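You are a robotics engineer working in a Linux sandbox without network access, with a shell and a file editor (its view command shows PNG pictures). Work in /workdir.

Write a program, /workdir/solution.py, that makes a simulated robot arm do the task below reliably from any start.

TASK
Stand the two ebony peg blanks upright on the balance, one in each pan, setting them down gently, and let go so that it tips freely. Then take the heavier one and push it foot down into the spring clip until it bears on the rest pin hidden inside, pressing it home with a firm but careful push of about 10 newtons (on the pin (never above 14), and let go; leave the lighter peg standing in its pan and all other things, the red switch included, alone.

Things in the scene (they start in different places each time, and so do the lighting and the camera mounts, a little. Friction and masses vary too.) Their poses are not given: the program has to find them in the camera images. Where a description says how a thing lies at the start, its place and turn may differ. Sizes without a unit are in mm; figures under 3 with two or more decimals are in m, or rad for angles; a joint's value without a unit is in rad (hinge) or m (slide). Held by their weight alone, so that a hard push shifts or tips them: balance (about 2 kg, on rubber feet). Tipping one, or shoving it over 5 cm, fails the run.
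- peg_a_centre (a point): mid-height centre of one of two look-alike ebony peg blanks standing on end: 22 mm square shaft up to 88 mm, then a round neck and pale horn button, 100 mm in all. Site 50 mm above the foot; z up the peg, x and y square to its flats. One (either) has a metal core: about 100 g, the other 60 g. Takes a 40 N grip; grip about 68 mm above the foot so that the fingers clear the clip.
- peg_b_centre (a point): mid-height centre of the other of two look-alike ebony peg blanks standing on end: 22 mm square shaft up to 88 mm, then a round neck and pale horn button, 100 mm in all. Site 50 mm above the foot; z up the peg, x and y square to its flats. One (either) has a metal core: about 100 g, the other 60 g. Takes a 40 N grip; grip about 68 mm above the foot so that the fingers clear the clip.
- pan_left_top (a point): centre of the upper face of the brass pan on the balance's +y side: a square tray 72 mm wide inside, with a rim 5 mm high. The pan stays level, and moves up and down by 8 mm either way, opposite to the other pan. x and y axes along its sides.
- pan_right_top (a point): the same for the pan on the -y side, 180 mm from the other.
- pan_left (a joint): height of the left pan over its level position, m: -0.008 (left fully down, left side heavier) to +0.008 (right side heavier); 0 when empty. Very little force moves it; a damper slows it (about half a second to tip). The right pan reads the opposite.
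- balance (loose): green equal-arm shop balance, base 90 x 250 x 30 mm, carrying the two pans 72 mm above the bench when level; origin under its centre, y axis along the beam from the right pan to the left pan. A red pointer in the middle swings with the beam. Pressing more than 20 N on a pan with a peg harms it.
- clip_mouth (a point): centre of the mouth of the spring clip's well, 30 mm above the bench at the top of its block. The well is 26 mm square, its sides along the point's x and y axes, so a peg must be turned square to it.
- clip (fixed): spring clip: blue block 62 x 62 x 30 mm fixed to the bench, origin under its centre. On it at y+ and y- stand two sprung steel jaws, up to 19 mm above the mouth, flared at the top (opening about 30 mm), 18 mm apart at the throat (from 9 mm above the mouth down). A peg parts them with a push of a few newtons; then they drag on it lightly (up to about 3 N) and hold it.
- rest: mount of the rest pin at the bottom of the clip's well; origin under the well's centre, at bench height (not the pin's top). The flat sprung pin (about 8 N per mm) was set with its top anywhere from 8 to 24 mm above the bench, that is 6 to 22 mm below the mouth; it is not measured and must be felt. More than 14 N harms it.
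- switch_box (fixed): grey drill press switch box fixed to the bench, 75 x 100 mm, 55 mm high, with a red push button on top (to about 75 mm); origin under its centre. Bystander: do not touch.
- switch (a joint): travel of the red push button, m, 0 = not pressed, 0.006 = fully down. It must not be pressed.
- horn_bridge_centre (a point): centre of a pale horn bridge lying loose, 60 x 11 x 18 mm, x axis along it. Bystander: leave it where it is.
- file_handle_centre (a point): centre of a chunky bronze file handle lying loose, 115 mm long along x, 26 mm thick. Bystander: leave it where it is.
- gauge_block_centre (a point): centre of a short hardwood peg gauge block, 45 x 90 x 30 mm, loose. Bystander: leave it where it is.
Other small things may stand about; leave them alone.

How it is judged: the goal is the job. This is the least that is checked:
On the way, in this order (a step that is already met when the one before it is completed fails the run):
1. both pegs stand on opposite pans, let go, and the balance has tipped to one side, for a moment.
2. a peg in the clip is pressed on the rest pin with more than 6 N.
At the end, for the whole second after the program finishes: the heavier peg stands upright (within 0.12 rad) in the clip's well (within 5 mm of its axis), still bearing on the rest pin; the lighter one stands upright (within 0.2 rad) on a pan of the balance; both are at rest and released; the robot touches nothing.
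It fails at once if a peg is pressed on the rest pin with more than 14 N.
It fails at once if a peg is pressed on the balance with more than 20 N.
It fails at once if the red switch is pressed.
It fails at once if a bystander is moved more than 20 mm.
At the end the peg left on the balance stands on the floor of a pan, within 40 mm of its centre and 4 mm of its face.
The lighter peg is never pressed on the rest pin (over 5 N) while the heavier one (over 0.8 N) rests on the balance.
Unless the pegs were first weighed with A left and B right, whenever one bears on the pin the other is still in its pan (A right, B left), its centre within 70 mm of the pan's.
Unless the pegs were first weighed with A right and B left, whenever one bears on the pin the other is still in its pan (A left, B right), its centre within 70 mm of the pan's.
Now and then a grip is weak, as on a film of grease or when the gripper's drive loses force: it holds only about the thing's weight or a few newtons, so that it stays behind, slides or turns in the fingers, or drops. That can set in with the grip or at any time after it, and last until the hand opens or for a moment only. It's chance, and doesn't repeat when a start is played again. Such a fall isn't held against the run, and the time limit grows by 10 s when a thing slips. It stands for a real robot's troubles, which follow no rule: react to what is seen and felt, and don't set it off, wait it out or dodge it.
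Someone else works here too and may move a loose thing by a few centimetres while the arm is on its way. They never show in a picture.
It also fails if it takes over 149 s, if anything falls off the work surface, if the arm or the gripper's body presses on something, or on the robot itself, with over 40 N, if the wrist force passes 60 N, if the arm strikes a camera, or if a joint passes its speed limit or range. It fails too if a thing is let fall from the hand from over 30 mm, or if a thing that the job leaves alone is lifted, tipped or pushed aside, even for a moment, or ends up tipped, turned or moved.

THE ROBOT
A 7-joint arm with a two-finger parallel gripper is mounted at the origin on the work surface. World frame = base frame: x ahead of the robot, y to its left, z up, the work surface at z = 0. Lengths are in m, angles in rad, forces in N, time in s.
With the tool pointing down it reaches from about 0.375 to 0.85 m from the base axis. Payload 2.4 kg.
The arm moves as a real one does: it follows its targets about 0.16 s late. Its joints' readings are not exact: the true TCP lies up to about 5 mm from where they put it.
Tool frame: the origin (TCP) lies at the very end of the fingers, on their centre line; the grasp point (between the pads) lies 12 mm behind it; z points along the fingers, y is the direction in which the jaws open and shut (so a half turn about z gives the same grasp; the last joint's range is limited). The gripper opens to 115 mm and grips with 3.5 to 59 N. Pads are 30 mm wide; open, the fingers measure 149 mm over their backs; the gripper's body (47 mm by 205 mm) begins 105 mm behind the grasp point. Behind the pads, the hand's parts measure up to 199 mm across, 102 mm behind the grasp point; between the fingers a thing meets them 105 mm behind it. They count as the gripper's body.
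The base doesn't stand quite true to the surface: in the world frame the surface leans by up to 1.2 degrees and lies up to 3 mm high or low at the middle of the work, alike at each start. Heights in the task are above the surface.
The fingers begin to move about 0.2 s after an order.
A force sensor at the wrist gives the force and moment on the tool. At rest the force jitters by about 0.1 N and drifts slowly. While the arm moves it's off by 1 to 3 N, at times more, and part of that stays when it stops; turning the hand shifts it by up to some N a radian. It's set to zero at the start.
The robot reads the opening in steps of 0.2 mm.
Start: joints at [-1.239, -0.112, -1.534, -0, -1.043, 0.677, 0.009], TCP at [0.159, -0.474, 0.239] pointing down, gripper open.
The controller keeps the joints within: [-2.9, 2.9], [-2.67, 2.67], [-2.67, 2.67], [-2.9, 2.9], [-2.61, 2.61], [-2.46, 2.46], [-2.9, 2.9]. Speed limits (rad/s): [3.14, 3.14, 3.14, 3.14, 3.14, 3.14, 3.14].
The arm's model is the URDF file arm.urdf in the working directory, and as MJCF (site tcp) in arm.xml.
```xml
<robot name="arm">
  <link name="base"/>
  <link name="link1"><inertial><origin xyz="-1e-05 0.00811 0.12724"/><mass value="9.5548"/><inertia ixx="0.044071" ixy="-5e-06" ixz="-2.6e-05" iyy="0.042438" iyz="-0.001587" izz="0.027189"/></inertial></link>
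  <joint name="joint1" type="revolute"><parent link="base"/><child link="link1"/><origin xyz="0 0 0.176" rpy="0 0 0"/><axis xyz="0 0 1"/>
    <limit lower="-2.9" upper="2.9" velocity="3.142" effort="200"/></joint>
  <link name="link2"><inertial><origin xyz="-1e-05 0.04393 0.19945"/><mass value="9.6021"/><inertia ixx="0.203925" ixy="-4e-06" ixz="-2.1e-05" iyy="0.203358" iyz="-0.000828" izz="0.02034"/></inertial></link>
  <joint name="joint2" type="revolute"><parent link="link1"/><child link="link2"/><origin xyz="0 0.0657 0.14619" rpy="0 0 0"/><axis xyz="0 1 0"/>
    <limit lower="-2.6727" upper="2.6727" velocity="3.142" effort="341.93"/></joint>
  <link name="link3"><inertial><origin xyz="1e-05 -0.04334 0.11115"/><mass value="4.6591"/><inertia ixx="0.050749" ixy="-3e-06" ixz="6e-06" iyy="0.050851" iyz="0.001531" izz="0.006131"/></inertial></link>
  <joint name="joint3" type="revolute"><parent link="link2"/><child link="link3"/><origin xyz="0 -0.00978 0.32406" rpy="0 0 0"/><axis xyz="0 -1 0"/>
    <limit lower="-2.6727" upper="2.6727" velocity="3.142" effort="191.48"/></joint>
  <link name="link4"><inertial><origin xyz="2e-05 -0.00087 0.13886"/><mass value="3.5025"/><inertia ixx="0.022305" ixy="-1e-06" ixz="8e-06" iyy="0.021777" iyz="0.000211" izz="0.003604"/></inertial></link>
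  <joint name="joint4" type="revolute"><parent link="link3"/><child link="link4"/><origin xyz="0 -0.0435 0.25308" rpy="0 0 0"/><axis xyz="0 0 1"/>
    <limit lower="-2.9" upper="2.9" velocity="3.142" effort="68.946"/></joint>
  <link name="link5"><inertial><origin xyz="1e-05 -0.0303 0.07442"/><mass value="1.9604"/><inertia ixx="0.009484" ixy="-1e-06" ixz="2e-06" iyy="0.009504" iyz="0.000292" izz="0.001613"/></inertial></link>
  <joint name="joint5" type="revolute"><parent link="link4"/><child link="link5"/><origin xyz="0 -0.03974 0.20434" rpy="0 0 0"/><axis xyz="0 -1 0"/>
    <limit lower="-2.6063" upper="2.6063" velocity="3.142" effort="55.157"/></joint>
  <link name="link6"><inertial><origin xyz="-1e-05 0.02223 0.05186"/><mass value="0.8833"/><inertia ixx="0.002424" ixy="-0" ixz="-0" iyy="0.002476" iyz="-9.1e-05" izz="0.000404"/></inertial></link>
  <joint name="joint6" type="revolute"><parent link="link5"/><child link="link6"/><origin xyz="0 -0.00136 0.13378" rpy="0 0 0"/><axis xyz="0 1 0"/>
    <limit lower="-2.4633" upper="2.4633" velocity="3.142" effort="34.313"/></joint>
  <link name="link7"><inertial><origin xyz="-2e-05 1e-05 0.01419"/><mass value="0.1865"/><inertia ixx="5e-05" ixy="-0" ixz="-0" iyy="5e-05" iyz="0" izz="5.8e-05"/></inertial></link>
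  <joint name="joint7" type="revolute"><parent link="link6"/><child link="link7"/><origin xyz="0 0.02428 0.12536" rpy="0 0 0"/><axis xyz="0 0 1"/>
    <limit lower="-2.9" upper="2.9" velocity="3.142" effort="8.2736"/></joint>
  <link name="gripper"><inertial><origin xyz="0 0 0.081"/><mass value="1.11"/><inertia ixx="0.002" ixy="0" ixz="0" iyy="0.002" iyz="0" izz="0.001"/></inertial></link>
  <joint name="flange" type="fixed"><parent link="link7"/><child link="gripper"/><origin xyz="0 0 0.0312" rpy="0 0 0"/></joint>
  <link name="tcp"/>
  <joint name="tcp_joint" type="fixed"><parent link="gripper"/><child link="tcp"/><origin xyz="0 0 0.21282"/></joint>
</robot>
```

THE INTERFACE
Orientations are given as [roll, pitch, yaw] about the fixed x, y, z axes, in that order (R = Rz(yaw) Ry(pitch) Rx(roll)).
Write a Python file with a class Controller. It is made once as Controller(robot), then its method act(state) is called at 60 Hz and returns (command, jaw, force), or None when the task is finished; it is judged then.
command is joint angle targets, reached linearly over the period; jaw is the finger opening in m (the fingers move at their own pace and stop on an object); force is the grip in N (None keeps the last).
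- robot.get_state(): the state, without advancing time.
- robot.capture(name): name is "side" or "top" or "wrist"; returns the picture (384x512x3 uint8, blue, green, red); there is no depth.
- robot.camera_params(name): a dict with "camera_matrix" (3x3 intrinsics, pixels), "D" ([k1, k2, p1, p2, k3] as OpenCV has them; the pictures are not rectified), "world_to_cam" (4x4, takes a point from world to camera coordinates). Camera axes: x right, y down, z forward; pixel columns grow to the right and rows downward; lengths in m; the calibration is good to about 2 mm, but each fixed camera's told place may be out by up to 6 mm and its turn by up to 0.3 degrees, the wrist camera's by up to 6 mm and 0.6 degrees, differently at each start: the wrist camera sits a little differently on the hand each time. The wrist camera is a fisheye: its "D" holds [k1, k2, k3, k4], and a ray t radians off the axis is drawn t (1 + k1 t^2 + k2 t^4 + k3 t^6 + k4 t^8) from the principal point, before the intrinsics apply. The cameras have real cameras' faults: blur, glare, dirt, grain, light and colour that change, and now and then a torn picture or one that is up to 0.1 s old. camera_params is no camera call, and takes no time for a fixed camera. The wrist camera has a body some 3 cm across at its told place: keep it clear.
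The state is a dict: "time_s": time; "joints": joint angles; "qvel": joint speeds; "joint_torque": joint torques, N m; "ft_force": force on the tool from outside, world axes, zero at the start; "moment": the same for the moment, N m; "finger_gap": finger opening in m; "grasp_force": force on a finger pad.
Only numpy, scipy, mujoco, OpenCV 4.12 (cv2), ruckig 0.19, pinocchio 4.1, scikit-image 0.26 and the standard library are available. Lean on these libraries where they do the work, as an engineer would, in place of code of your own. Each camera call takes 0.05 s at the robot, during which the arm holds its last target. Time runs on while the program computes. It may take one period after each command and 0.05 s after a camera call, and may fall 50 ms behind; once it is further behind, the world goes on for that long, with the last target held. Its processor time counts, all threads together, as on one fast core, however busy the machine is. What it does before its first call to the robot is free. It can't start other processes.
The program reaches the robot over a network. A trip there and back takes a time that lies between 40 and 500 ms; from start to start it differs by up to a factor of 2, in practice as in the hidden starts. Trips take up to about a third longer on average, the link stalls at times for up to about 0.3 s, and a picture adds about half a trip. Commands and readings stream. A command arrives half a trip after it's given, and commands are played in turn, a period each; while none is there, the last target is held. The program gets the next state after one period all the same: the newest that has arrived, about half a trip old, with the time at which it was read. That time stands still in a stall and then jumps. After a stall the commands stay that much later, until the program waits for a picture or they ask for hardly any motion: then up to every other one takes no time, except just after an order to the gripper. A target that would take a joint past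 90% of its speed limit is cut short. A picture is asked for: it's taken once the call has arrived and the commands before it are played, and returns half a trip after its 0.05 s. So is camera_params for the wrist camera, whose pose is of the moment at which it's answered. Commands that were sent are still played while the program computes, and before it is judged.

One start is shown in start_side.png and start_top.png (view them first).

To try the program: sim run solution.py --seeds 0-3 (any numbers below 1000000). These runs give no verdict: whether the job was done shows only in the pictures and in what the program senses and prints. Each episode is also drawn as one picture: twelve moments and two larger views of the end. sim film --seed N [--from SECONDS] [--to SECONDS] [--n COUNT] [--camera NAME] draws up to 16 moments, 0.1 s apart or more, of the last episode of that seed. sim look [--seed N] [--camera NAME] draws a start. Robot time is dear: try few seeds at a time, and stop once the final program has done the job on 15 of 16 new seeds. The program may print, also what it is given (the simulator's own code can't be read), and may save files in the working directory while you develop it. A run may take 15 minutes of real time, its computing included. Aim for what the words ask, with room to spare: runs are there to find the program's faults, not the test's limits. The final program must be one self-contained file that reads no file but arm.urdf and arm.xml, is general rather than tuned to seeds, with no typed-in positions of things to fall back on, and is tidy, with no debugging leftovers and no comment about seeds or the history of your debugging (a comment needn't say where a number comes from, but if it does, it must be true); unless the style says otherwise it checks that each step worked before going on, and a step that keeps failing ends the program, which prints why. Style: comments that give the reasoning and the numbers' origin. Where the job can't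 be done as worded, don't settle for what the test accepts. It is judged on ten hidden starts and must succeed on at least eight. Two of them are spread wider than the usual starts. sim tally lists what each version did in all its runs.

```bash
cd /workdir; ls -la; cat arm.xml; sim --help; nproc; python3 --version
```

View /workdir/start_side.png

View /workdir/start_top.png

```text
total 628
drwxr-xr-x  3 agent agent   4096 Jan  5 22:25 .
drwxr-xr-x 23 root  root    4096 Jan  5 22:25 ..
-rw-r--r--  1 agent agent   3492 Jan  1  1970 arm.urdf
-rw-r--r--  1 agent agent   2429 Jan  1  1970 arm.xml
drwxr-xr-x  2 agent agent   4096 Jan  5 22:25 pics
-rw-r--r--  1 agent agent 361544 Jan  1  1970 start_side.png
-rw-r--r--  1 agent agent 255171 Jan  1  1970 start_top.png
<mujoco model="arm">
  <compiler angle="radian" eulerseq="XYZ"/>
  <worldbody>
    <body name="link1" pos="0 0 0.176" euler="0 0 0">
      <joint name="joint1" axis="0 0 1" range="-2.9 2.9" armature="3.41"/>
      <inertial pos="-1e-05 0.00811 0.12724" mass="9.5548" fullinertia="0.044071 0.042438 0.027189 -5e-06 -2.6e-05 -0.001587"/>
      <body name="link2" pos="0 0.0657 0.14619" euler="0 0 0">
        <joint name="joint2" axis="0 1 0" range="-2.6727 2.6727" armature="8.64"/>
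        <inertial pos="-1e-05 0.04393 0.19945" mass="9.6021" fullinertia="0.203925 0.203358 0.02034 -4e-06 -2.1e-05 -0.000828"/>
        <body name="link3" pos="0 -0.00978 0.32406" euler="0 0 0">
          <joint name="joint3" axis="0 -1 0" range="-2.6727 2.6727" armature="3.05"/>
          <inertial pos="1e-05 -0.04334 0.11115" mass="4.6591" fullinertia="0.050749 0.050851 0.006131 -3e-06 6e-06 0.001531"/>
          <body name="link4" pos="0 -0.0435 0.25308" euler="0 0 0">
            <joint name="joint4" axis="0 0 1" range="-2.9 2.9" armature="0.569"/>
            <inertial pos="2e-05 -0.00087 0.13886" mass="3.5025" fullinertia="0.022305 0.021777 0.003604 -1e-06 8e-06 0.000211"/>
            <body name="link5" pos="0 -0.03974 0.20434" euler="0 0 0">
              <joint name="joint5" axis="0 -1 0" range="-2.6063 2.6063" armature="0.381"/>
              <inertial pos="1e-05 -0.0303 0.07442" mass="1.9604" fullinertia="0.009484 0.009504 0.001613 -1e-06 2e-06 0.000292"/>
              <body name="link6" pos="0 -0.00136 0.13378" euler="0 0 0">
                <joint name="joint6" axis="0 1 0" range="-2.4633 2.4633" armature="0.202"/>
                <inertial pos="-1e-05 0.02223 0.05186" mass="0.8833" fullinertia="0.002424 0.002476 0.000404 -0 -0 -9.1e-05"/>
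                <body name="link7" pos="0 0.02428 0.12536" euler="0 0 0">
                  <joint name="joint7" axis="0 0 1" range="-2.9 2.9" armature="0.0206"/>
                  <inertial pos="-2e-05 1e-05 0.01419" mass="0.1865" fullinertia="5e-05 5e-05 5.8e-05 -0 -0 0"/>
                  <body name="gripper" pos="0 0 0.0312" euler="0 0 0">
                    <inertial pos="0 0 0.081" mass="1.11" diaginertia="0.002 0.002 0.001"/>
                    <site name="tcp" pos="0 0 0.21282"/>
                  </body>
                </body>
              </body>
            </body>
          </body>
        </body>
      </body>
    </body>
  </worldbody>
</mujoco>usage: sim [-h] {run,look,film,tally} ...

positional arguments:
  {run,look,film,tally}

options:
  -h, --help            show this help message and exit
4
Python 3.13.15
```

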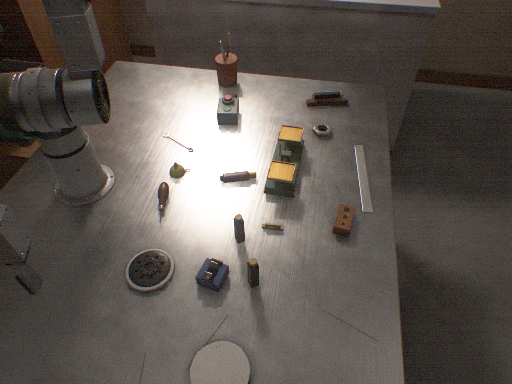

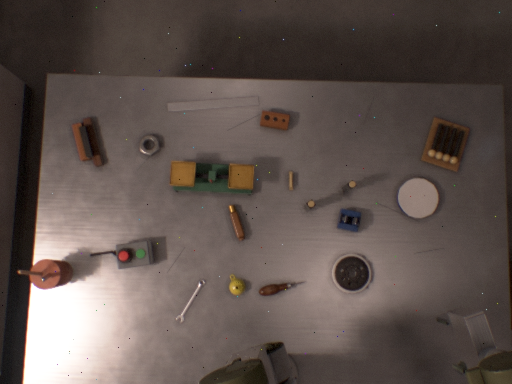

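```bash
cd /workdir; for c in run look film tally; do sim $c --help; done; ls pics; for s in 1 2 3 4 5 6; do sim look --seed $s; done; sim look --seed 1 --camera wrist; ls pics; sim tally
```

```text
usage: sim run [-h] [--seeds SEEDS] [--film] program

positional arguments:
  program

options:
  -h, --help     show this help message and exit
  --seeds SEEDS
  --film
usage: sim look [-h] [--seed SEED] [--camera CAMERA]

options:
  -h, --help       show this help message and exit
  --seed SEED
  --camera CAMERA
usage: sim film [-h] [--seed SEED] [--from START] [--to STOP] [--n N]
                [--camera CAMERA]

options:
  -h, --help       show this help message and exit
  --seed SEED
  --from START
  --to STOP
  --n N
  --camera CAMERA
usage: sim tally [-h] [program]

positional arguments:
  program

options:
  -h, --help  show this help message and exit
picture: /workdir/pics/look_1.png
picture: /workdir/pics/look_2.png
picture: /workdir/pics/look_3.png
picture: /workdir/pics/look_4.png
picture: /workdir/pics/look_5.png
picture: /workdir/pics/look_6.png
picture: /workdir/pics/look_7.png
look_1.png
look_2.png
look_3.png
look_4.png
look_5.png
look_6.png
look_7.png
no runs yet
```

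```bash
cd /workdir; python3 -c "
import cv2,numpy as np
im=[cv2.imread(f'pics/look_{i}.png') for i in range(1,8)]
print([i.shape for i in im])
"
```

View /workdir/pics/look_1.png

View /workdir/pics/look_7.png

```text
[(384, 512, 3), (384, 512, 3), (384, 512, 3), (384, 512, 3), (384, 512, 3), (384, 512, 3), (384, 512, 3)]
```

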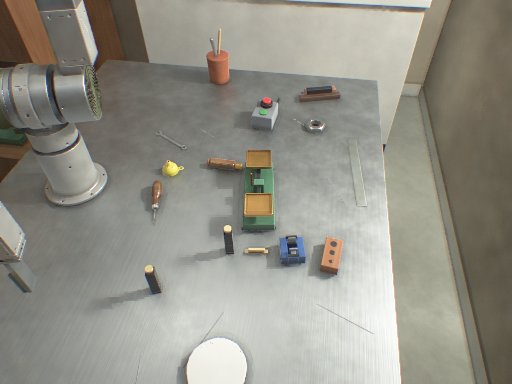

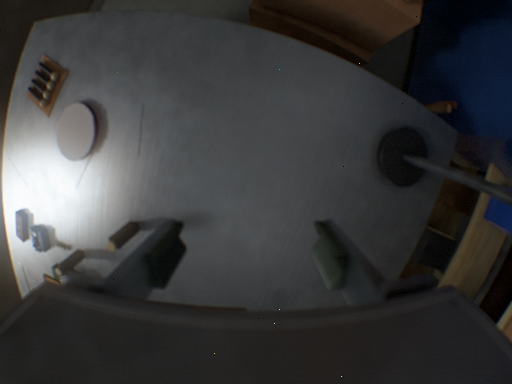

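```bash
cd /workdir; for s in 0 1 2 3 4 5 6 7 8 9 10 11; do sim look --seed $s --camera top; done; python3 -c "
import cv2,numpy as np
im=[cv2.imread(f'pics/look_{i}.png') for i in range(8,20)]
cv2.imwrite('m.png',np.vstack([np.hstack(im[i:i+3]) for i in range(0,12,3)]))
"
```

View /workdir/m.png

```text
picture: /workdir/pics/look_8.png
picture: /workdir/pics/look_9.png
picture: /workdir/pics/look_10.png
picture: /workdir/pics/look_11.png
picture: /workdir/pics/look_12.png
picture: /workdir/pics/look_13.png
picture: /workdir/pics/look_14.png
picture: /workdir/pics/look_15.png
picture: /workdir/pics/look_16.png
picture: /workdir/pics/look_17.png
picture: /workdir/pics/look_18.png
picture: /workdir/pics/look_19.png
```

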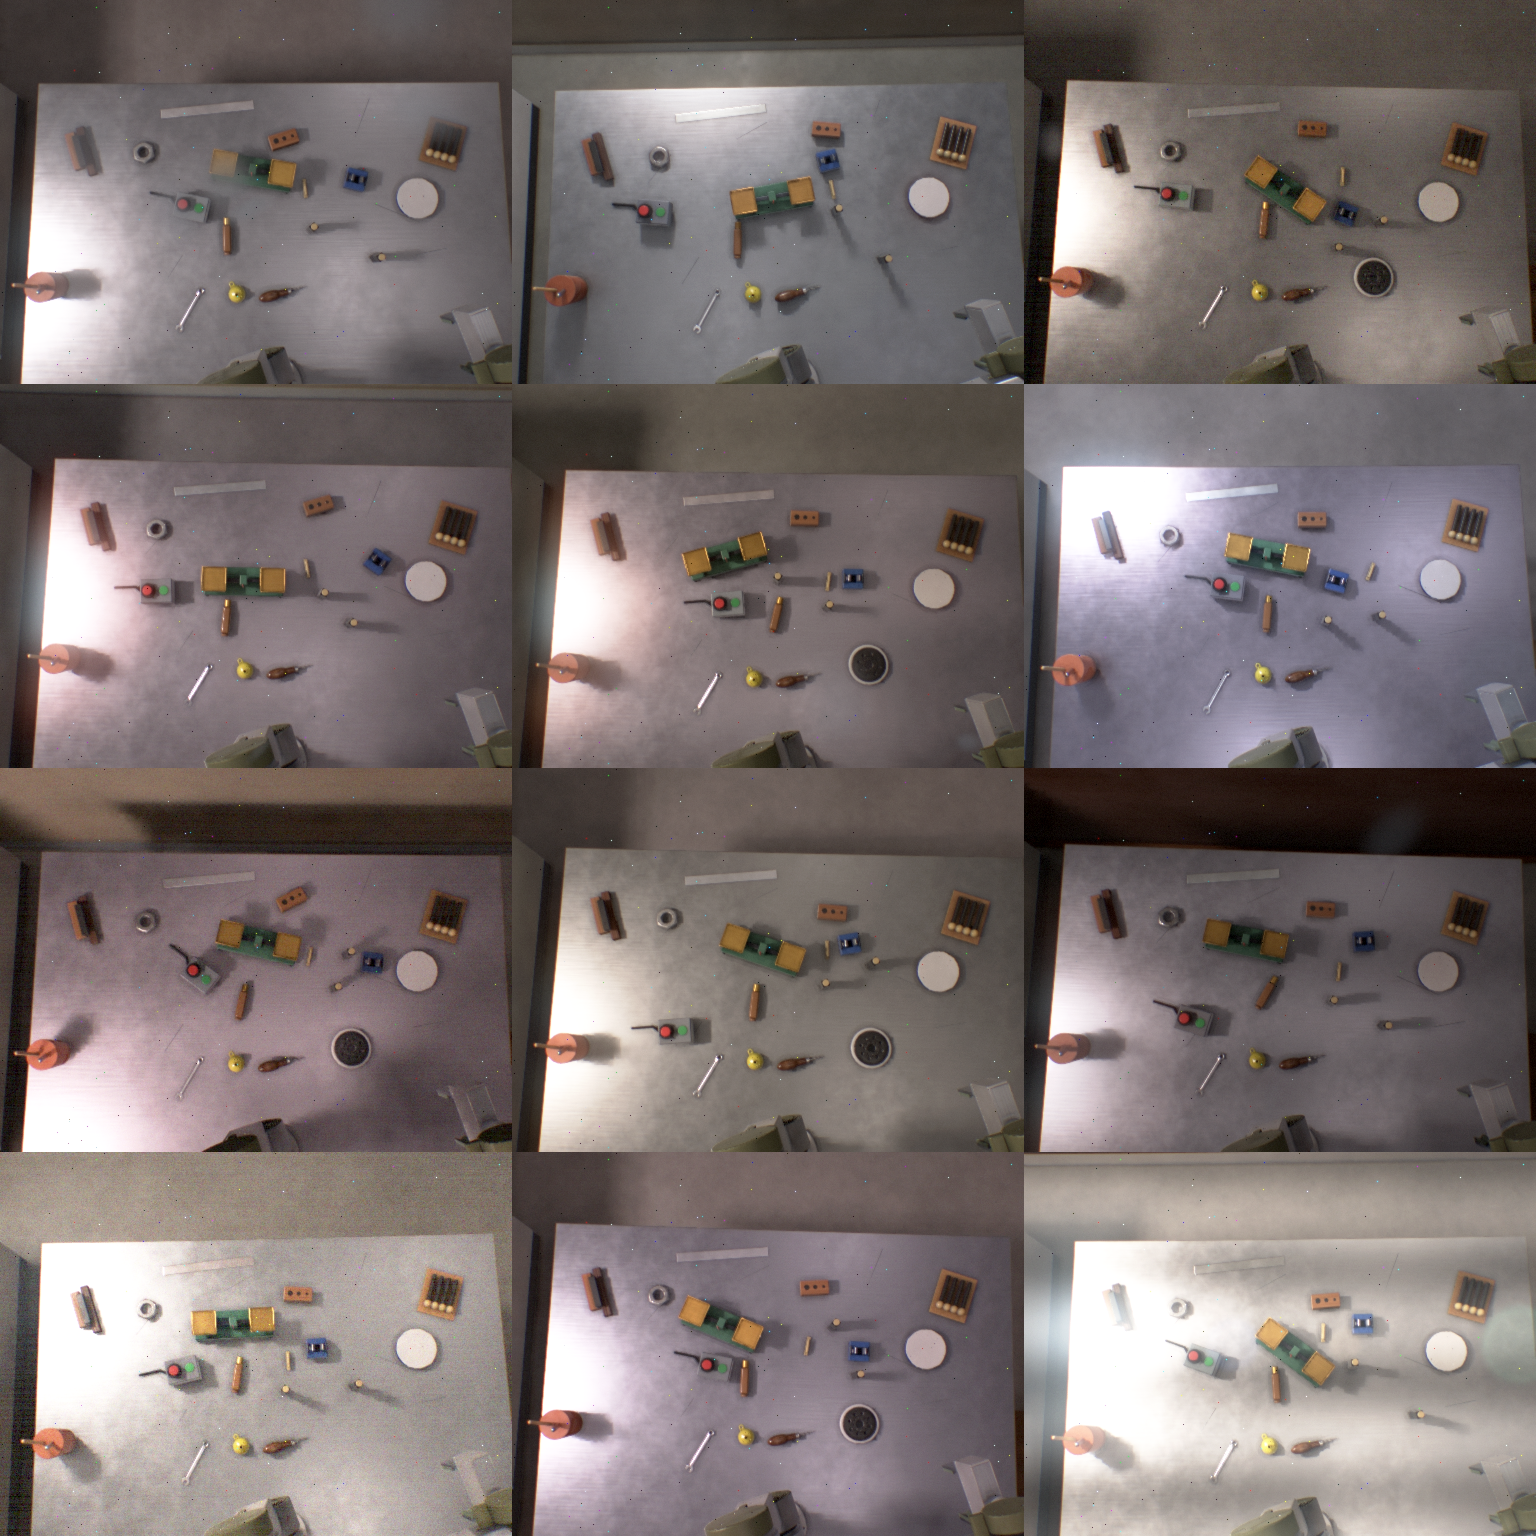

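```bash
cd /workdir; mkdir -p data; cat > probe0.py <<'E'
import numpy as np, pickle, time, os
np.set_printoptions(precision=4,suppress=True,linewidth=150)
class Controller:
    def __init__(s,r):
        s.r=r; s.n=0
    def act(s,st):
        if s.n==0:
            print(st); d={'state':st}
            for c in ['top','side','wrist']:
                d[c]=[]
                for k in range(3):
                    d[c].append(s.r.capture(c)); print(c,s.r.get_state()['time_s'])
                d[c+'_p']=s.r.camera_params(c); print(d[c+'_p'],s.r.get_state()['time_s'])
            pickle.dump(d,open('data/p0_%d.pkl'%len(os.listdir('data')),'wb'))
        s.n+=1
        if s.n>10: return None
        print(st['time_s'],st['ft_force'],st['joints'])
        return st['joints'],0.115,20
E
sim run probe0.py --seeds 0; ls data
```

```text
seed 0: ran (6.8 s)
  peaks (forces smoothed over 0.04 s; joint_speed as a share of its limit): {'wrist_N': 1.2, 'joint_speed': 0.01}
  printed:
    {'time_s': 0.0, 'joints': array([-1.2392, -0.1067, -1.5443,  0.0014, -1.0454,  0.6767,  0.0088]), 'qvel': array([-0.0045,  0.0194, -0.0273,  0.0031, -0.0097,  0.0074,  0.0001]), 'joint_torque': array([ -0.2534, -33.8695,  39.0756,  -1.7446,   2.7333,   0.0995,   0.0038]), 'ft_force': array([0., 0., 0.]), 'moment': array([-0.0042, -0.0027, -0.0063]), 'grasp_force': 0.0, 'finger_gap': 0.11529}
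    top 0.3917
    top 0.9083
    top 1.45
    {'camera_matrix': array([[488.  ,   0.  , 255.58],
           [  0.  , 488.  , 200.78],
           [  0.  ,   0.  ,   1.  ]]), 'D': array([0.0198, 0.    , 0.    , 0.    , 0.    ]), 'world_to_cam': array([[-0.0073, -1.    , -0.003 ,  0.0496],
           [-0.9905,  0.0077, -0.1372,  0.5582],
           [ 0.1373,  0.0019, -0.9905,  1.4663],
           [ 0.    ,  0.    ,  0.    ,  1.    ]])} 1.45
    side 2.0
    side 2.525
    side 3.0667
    {'camera_matrix': array([[391.672,   0.   , 253.028],
           [  0.   , 391.672, 173.652],
           [  0.   ,   0.   ,   1.   ]]), 'D': array([0., 0., 0., 0., 0.]), 'world_to_cam': array([[ 0.98  ,  0.1985,  0.0134, -0.5539],
           [ 0.1487, -0.6859, -0.7124,  0.0007],
           [-0.1323,  0.7001, -0.7017,  1.2262],
           [ 0.    ,  0.    ,  0.    ,  1.    ]])} 3.0667
    wrist 3.6083
    wrist 4.15
    wrist 4.6833
    {'camera_matrix': array([[239.92  ,   0.    , 257.996 ],
           [  0.    , 239.968 , 200.8664],
           [  0.    ,   0.    ,   1.    ]]), 'D': array([-0.0225,  0.001 , -0.0017, -0.    ]), 'world_to_cam': array([[-0.9484, -0.317 , -0.0014, -0.003 ],
           [-0.3049,  0.9111,  0.2775,  0.4392],
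           [-0.0867,  0.2636, -0.9607,  0.5662],
           [ 0.    ,  0.    ,  0.    ,  1.    ]])} 5.0083
    0.0 [0. 0. 0.] [-1.2392 -0.1067 -1.5443  0.0014 -1.0454  0.6767  0.0088]
    5.025 [ 0.1129  0.5055 -0.8137] [-1.2391 -0.1064 -1.5446  0.0015 -1.0456  0.6768  0.0088]
    5.0417 [ 0.0616  0.2653 -0.7575] [-1.2391 -0.1064 -1.5446  0.0015 -1.0456  0.6768  0.0088]
    5.0583 [ 0.1852  0.494  -0.9032] [-1.2391 -0.1064 -1.5446  0.0015 -1.0456  0.6768  0.0088]
    5.075 [ 0.2418  0.3982 -0.7995] [-1.2391 -0.1064 -1.5446  0.0015 -1.0456  0.6768  0.0088]
    5.1 [ 0.1973  0.4108 -0.8136] [-1.2391 -0.1064 -1.5446  0.0015 -1.0456  0.6768  0.0088]
    5.1167 [ 0.1614  0.441  -0.7293] [-1.2391 -0.1064 -1.5446  0.0015 -1.0456  0.6768  0.0088]
    5.1333 [ 0.1058  0.3786 -0.7202] [-1.2391 -0.1064 -1.5446  0.0015 -1.0456  0.6768  0.0088]
    5.15 [ 0.1147  0.4831 -0.7958] [-1.2391 -0.1064 -1.5446  0.0015 -1.0456  0.6768  0.0088]
    5.1667 [ 0.0903  0.2402 -0.7363] [-1.2391 -0.1064 -1.5446  0.0015 -1.0456  0.6768  0.0088]
seed 0 drawn, picture: /workdir/pics/film_1_0.png
1 run
p0_0.pkl
```

```bash
cd /workdir; cat > t.py <<'E'
import numpy as np,pickle,mujoco,cv2
np.set_printoptions(precision=4,suppress=True,linewidth=150)
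d=pickle.load(open('data/p0_0.pkl','rb'))
m=mujoco.MjModel.from_xml_path('arm.xml');D=mujoco.MjData(m)
D.qpos[:]=[-1.2391,-0.1064,-1.5446,0.0015,-1.0456,0.6768,0.0088];mujoco.mj_forward(m,D)
T=np.eye(4);T[:3,:3]=D.site_xmat[0].reshape(3,3);T[:3,3]=D.site_xpos[0]
print(T);print(np.linalg.inv(T)@np.linalg.inv(d['wrist_p']['world_to_cam']))
for c in ['top','side']:print(np.linalg.inv(d[c+'_p']['world_to_cam'])[:3,3])
print(D.xpos)
cv2.imwrite('m.png',np.vstack([np.hstack(d[c]) for c in ['top','side','wrist']]))
E
python3 t.py
```

View /workdir/m.png

View /workdir/pics/film_1_0.png

```text
[[-0.3175  0.9483 -0.0048  0.1573]
 [ 0.9481  0.3175  0.0185 -0.468 ]
 [ 0.019   0.0013 -0.9998  0.2297]
 [ 0.      0.      0.      1.    ]]
[[ 0.0005  0.9658  0.2592 -0.0816]
 [-1.      0.0005  0.0003 -0.0042]
 [ 0.0001 -0.2592  0.9658 -0.194 ]
 [ 0.      0.      0.      1.    ]]
[0.352  0.0425 1.5292]
[ 0.7049 -0.748   0.8683]
[[ 0.      0.      0.    ]
 [ 0.      0.      0.176 ]
 [ 0.0621  0.0214  0.3222]
 [ 0.0417  0.0507  0.6444]
 [ 0.0822 -0.2006  0.6779]
 [ 0.1106 -0.4051  0.7048]
 [ 0.1361 -0.4828  0.599 ]
 [ 0.1585 -0.4725  0.4737]
 [ 0.1583 -0.472   0.4425]]
```

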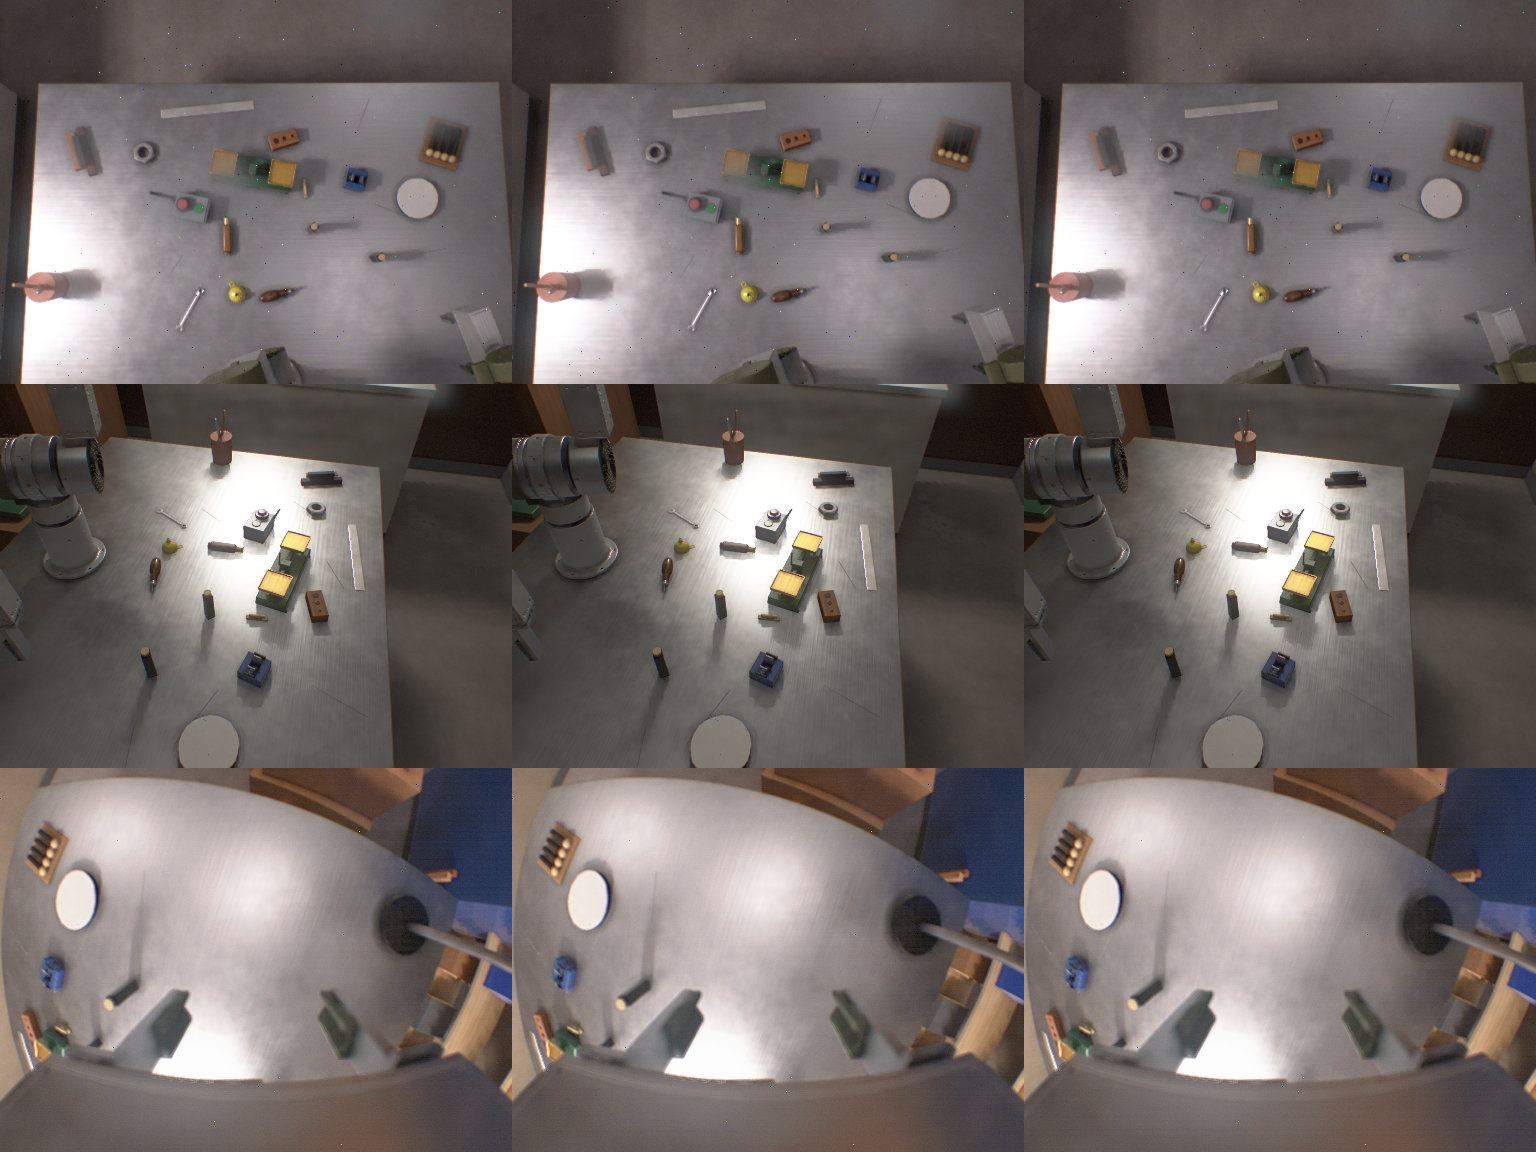

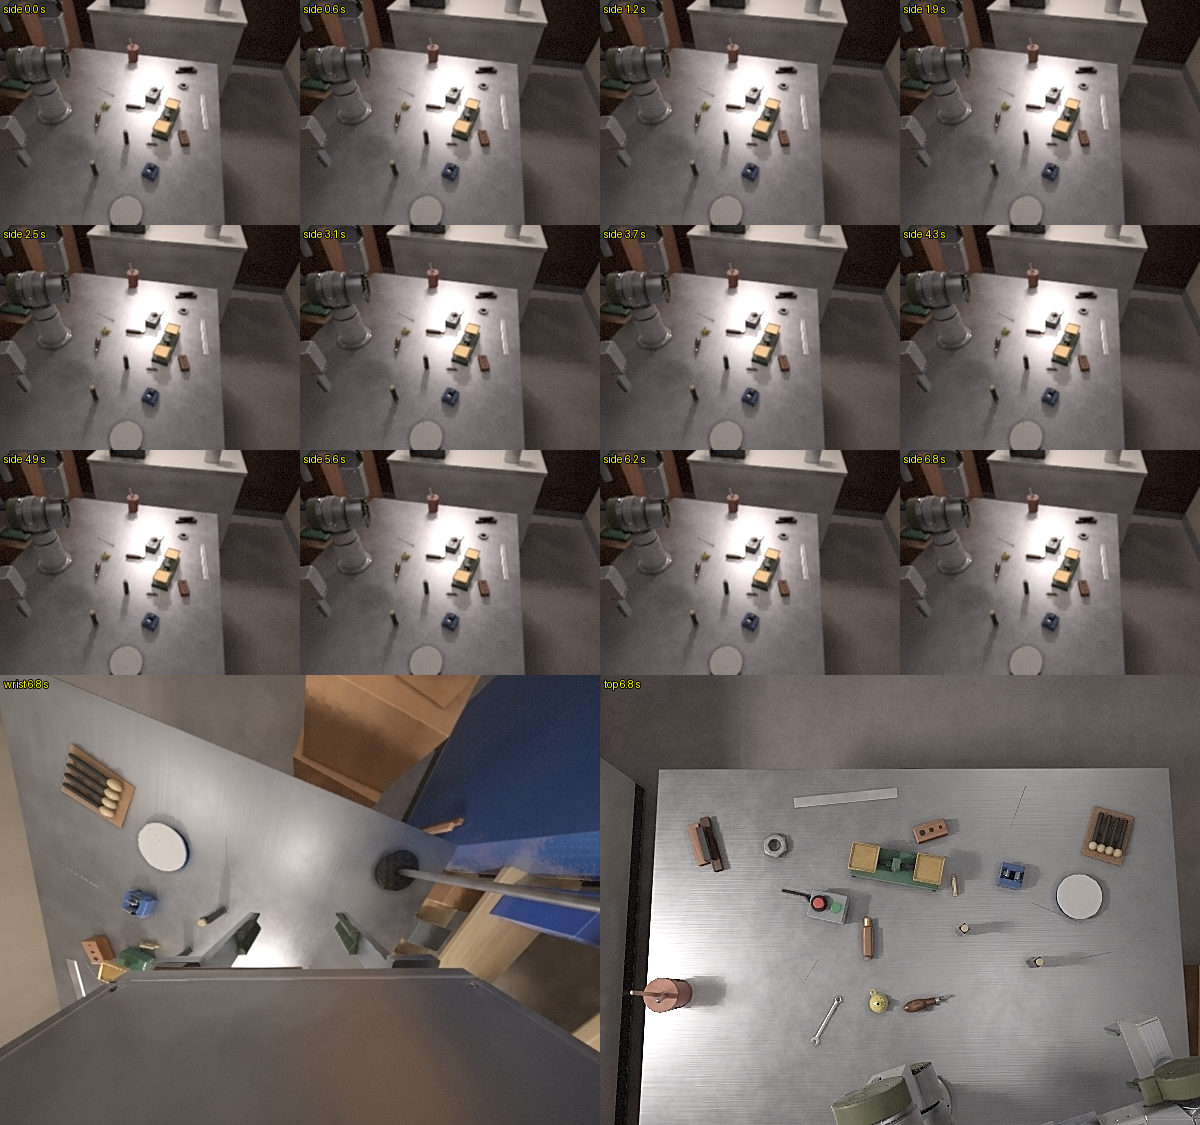

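```bash
cd /workdir; cat > t.py <<'E'
import numpy as np,pickle,cv2
d=pickle.load(open('data/p0_0.pkl','rb'));p=d['top_p']
C=np.linalg.inv(p['world_to_cam'])
for u,v,z in [(314,227,.1),(381,257,.1),(356,178,.03),(224,164,.072),(283,174,.072),(100,100,0),(450,300,0)]:
    r=C[:3,:3]@np.r_[cv2.undistortPoints(np.array([[[u,v]]],float),p['camera_matrix'],p['D']).ravel(),1]
    print(C[:3,3]+r*(z-C[2,3])/r[2])
E
python3 t.py
cat > base.py <<'E'
import numpy as np, pickle, os, mujoco, cv2
from scipy.spatial.transform import Rotation as Rot
np.set_printoptions(precision=4,suppress=True,linewidth=150)
DT=1/60
def down(yaw): return Rot.from_euler('xyz',[np.pi,0,yaw]).as_matrix()
class Base:
    def __init__(s,r):
        s.r=r; s.m=mujoco.MjModel.from_xml_path('arm.xml'); s.d=mujoco.MjData(s.m); s.g=None; s.jaw=.115; s.f=30; s.log=[]; s.pics=[]
    def fk(s,q):
        s.d.qpos[:]=q; mujoco.mj_kinematics(s.m,s.d); return s.d.site_xpos[0].copy(), s.d.site_xmat[0].reshape(3,3).copy()
    def ik(s,p,R,q):
        q=q.copy();J=np.zeros((6,7))
        for i in range(3):
            p0,R0=s.fk(q); mujoco.mj_comPos(s.m,s.d); mujoco.mj_jacSite(s.m,s.d,J[:3],J[3:],0)
            e=np.r_[p-p0,cv2.Rodrigues(R@R0.T)[0].ravel()]
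            q+=J.T@np.linalg.solve(J@J.T+1e-6*np.eye(6),e)
        return q
    def move(s,p,yaw,T=None):
        p0,R0=s.fk(s.q); p=np.array(p); y0=s.yaw
        T=T or max(.6,np.linalg.norm(p-p0)/.2,abs(yaw-y0)/1.1)
        n=int(T*60); e=Rot.from_matrix(R0@down(y0).T).as_rotvec()
        for i in range(1,n+1):
            t=i/n;a=t**3*(10-15*t+6*t*t)
            s.q=s.ik(p0+a*(p-p0),cv2.Rodrigues(e*(1-a))[0]@down(y0+a*(yaw-y0)),s.q); yield
        s.yaw=yaw
    def wait(s,T):
        for i in range(int(T*60)): yield
    def snap(s,c,tag='',par=False):
        im=s.r.capture(c); st=s.r.get_state()
        s.pics.append(dict(cam=c,im=im,st=st,tag=tag,qc=s.q.copy(),p=s.r.camera_params(c) if par or c!='wrist' else None))
    def act(s,st):
        s.st=st
        if s.g is None:
            s.q=np.array(st['joints']); R=s.fk(s.q)[1]; s.yaw=np.arctan2(R[1,0],R[0,0]); s.g=s.run()
        try: next(s.g)
        except StopIteration:
            pickle.dump(dict(log=s.log,pics=s.pics),open('data/%s_%d.pkl'%(s.name,int(s.pics[0]['im'].sum())%100000),'wb')); return None
        s.log.append((st,s.q.copy(),s.jaw))
        return s.q,s.jaw,s.f
E
```

```text
[ 0.47105109 -0.12551721  0.1       ]
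[ 0.38239713 -0.31770502  0.1       ]
[ 0.62896722 -0.26814613  0.03      ]
[0.66774464 0.14067358 0.072     ]
[ 0.63534312 -0.03857002  0.072     ]
[0.89847058 0.54870335 0.        ]
[ 0.25259001 -0.54754607  0.        ]
```

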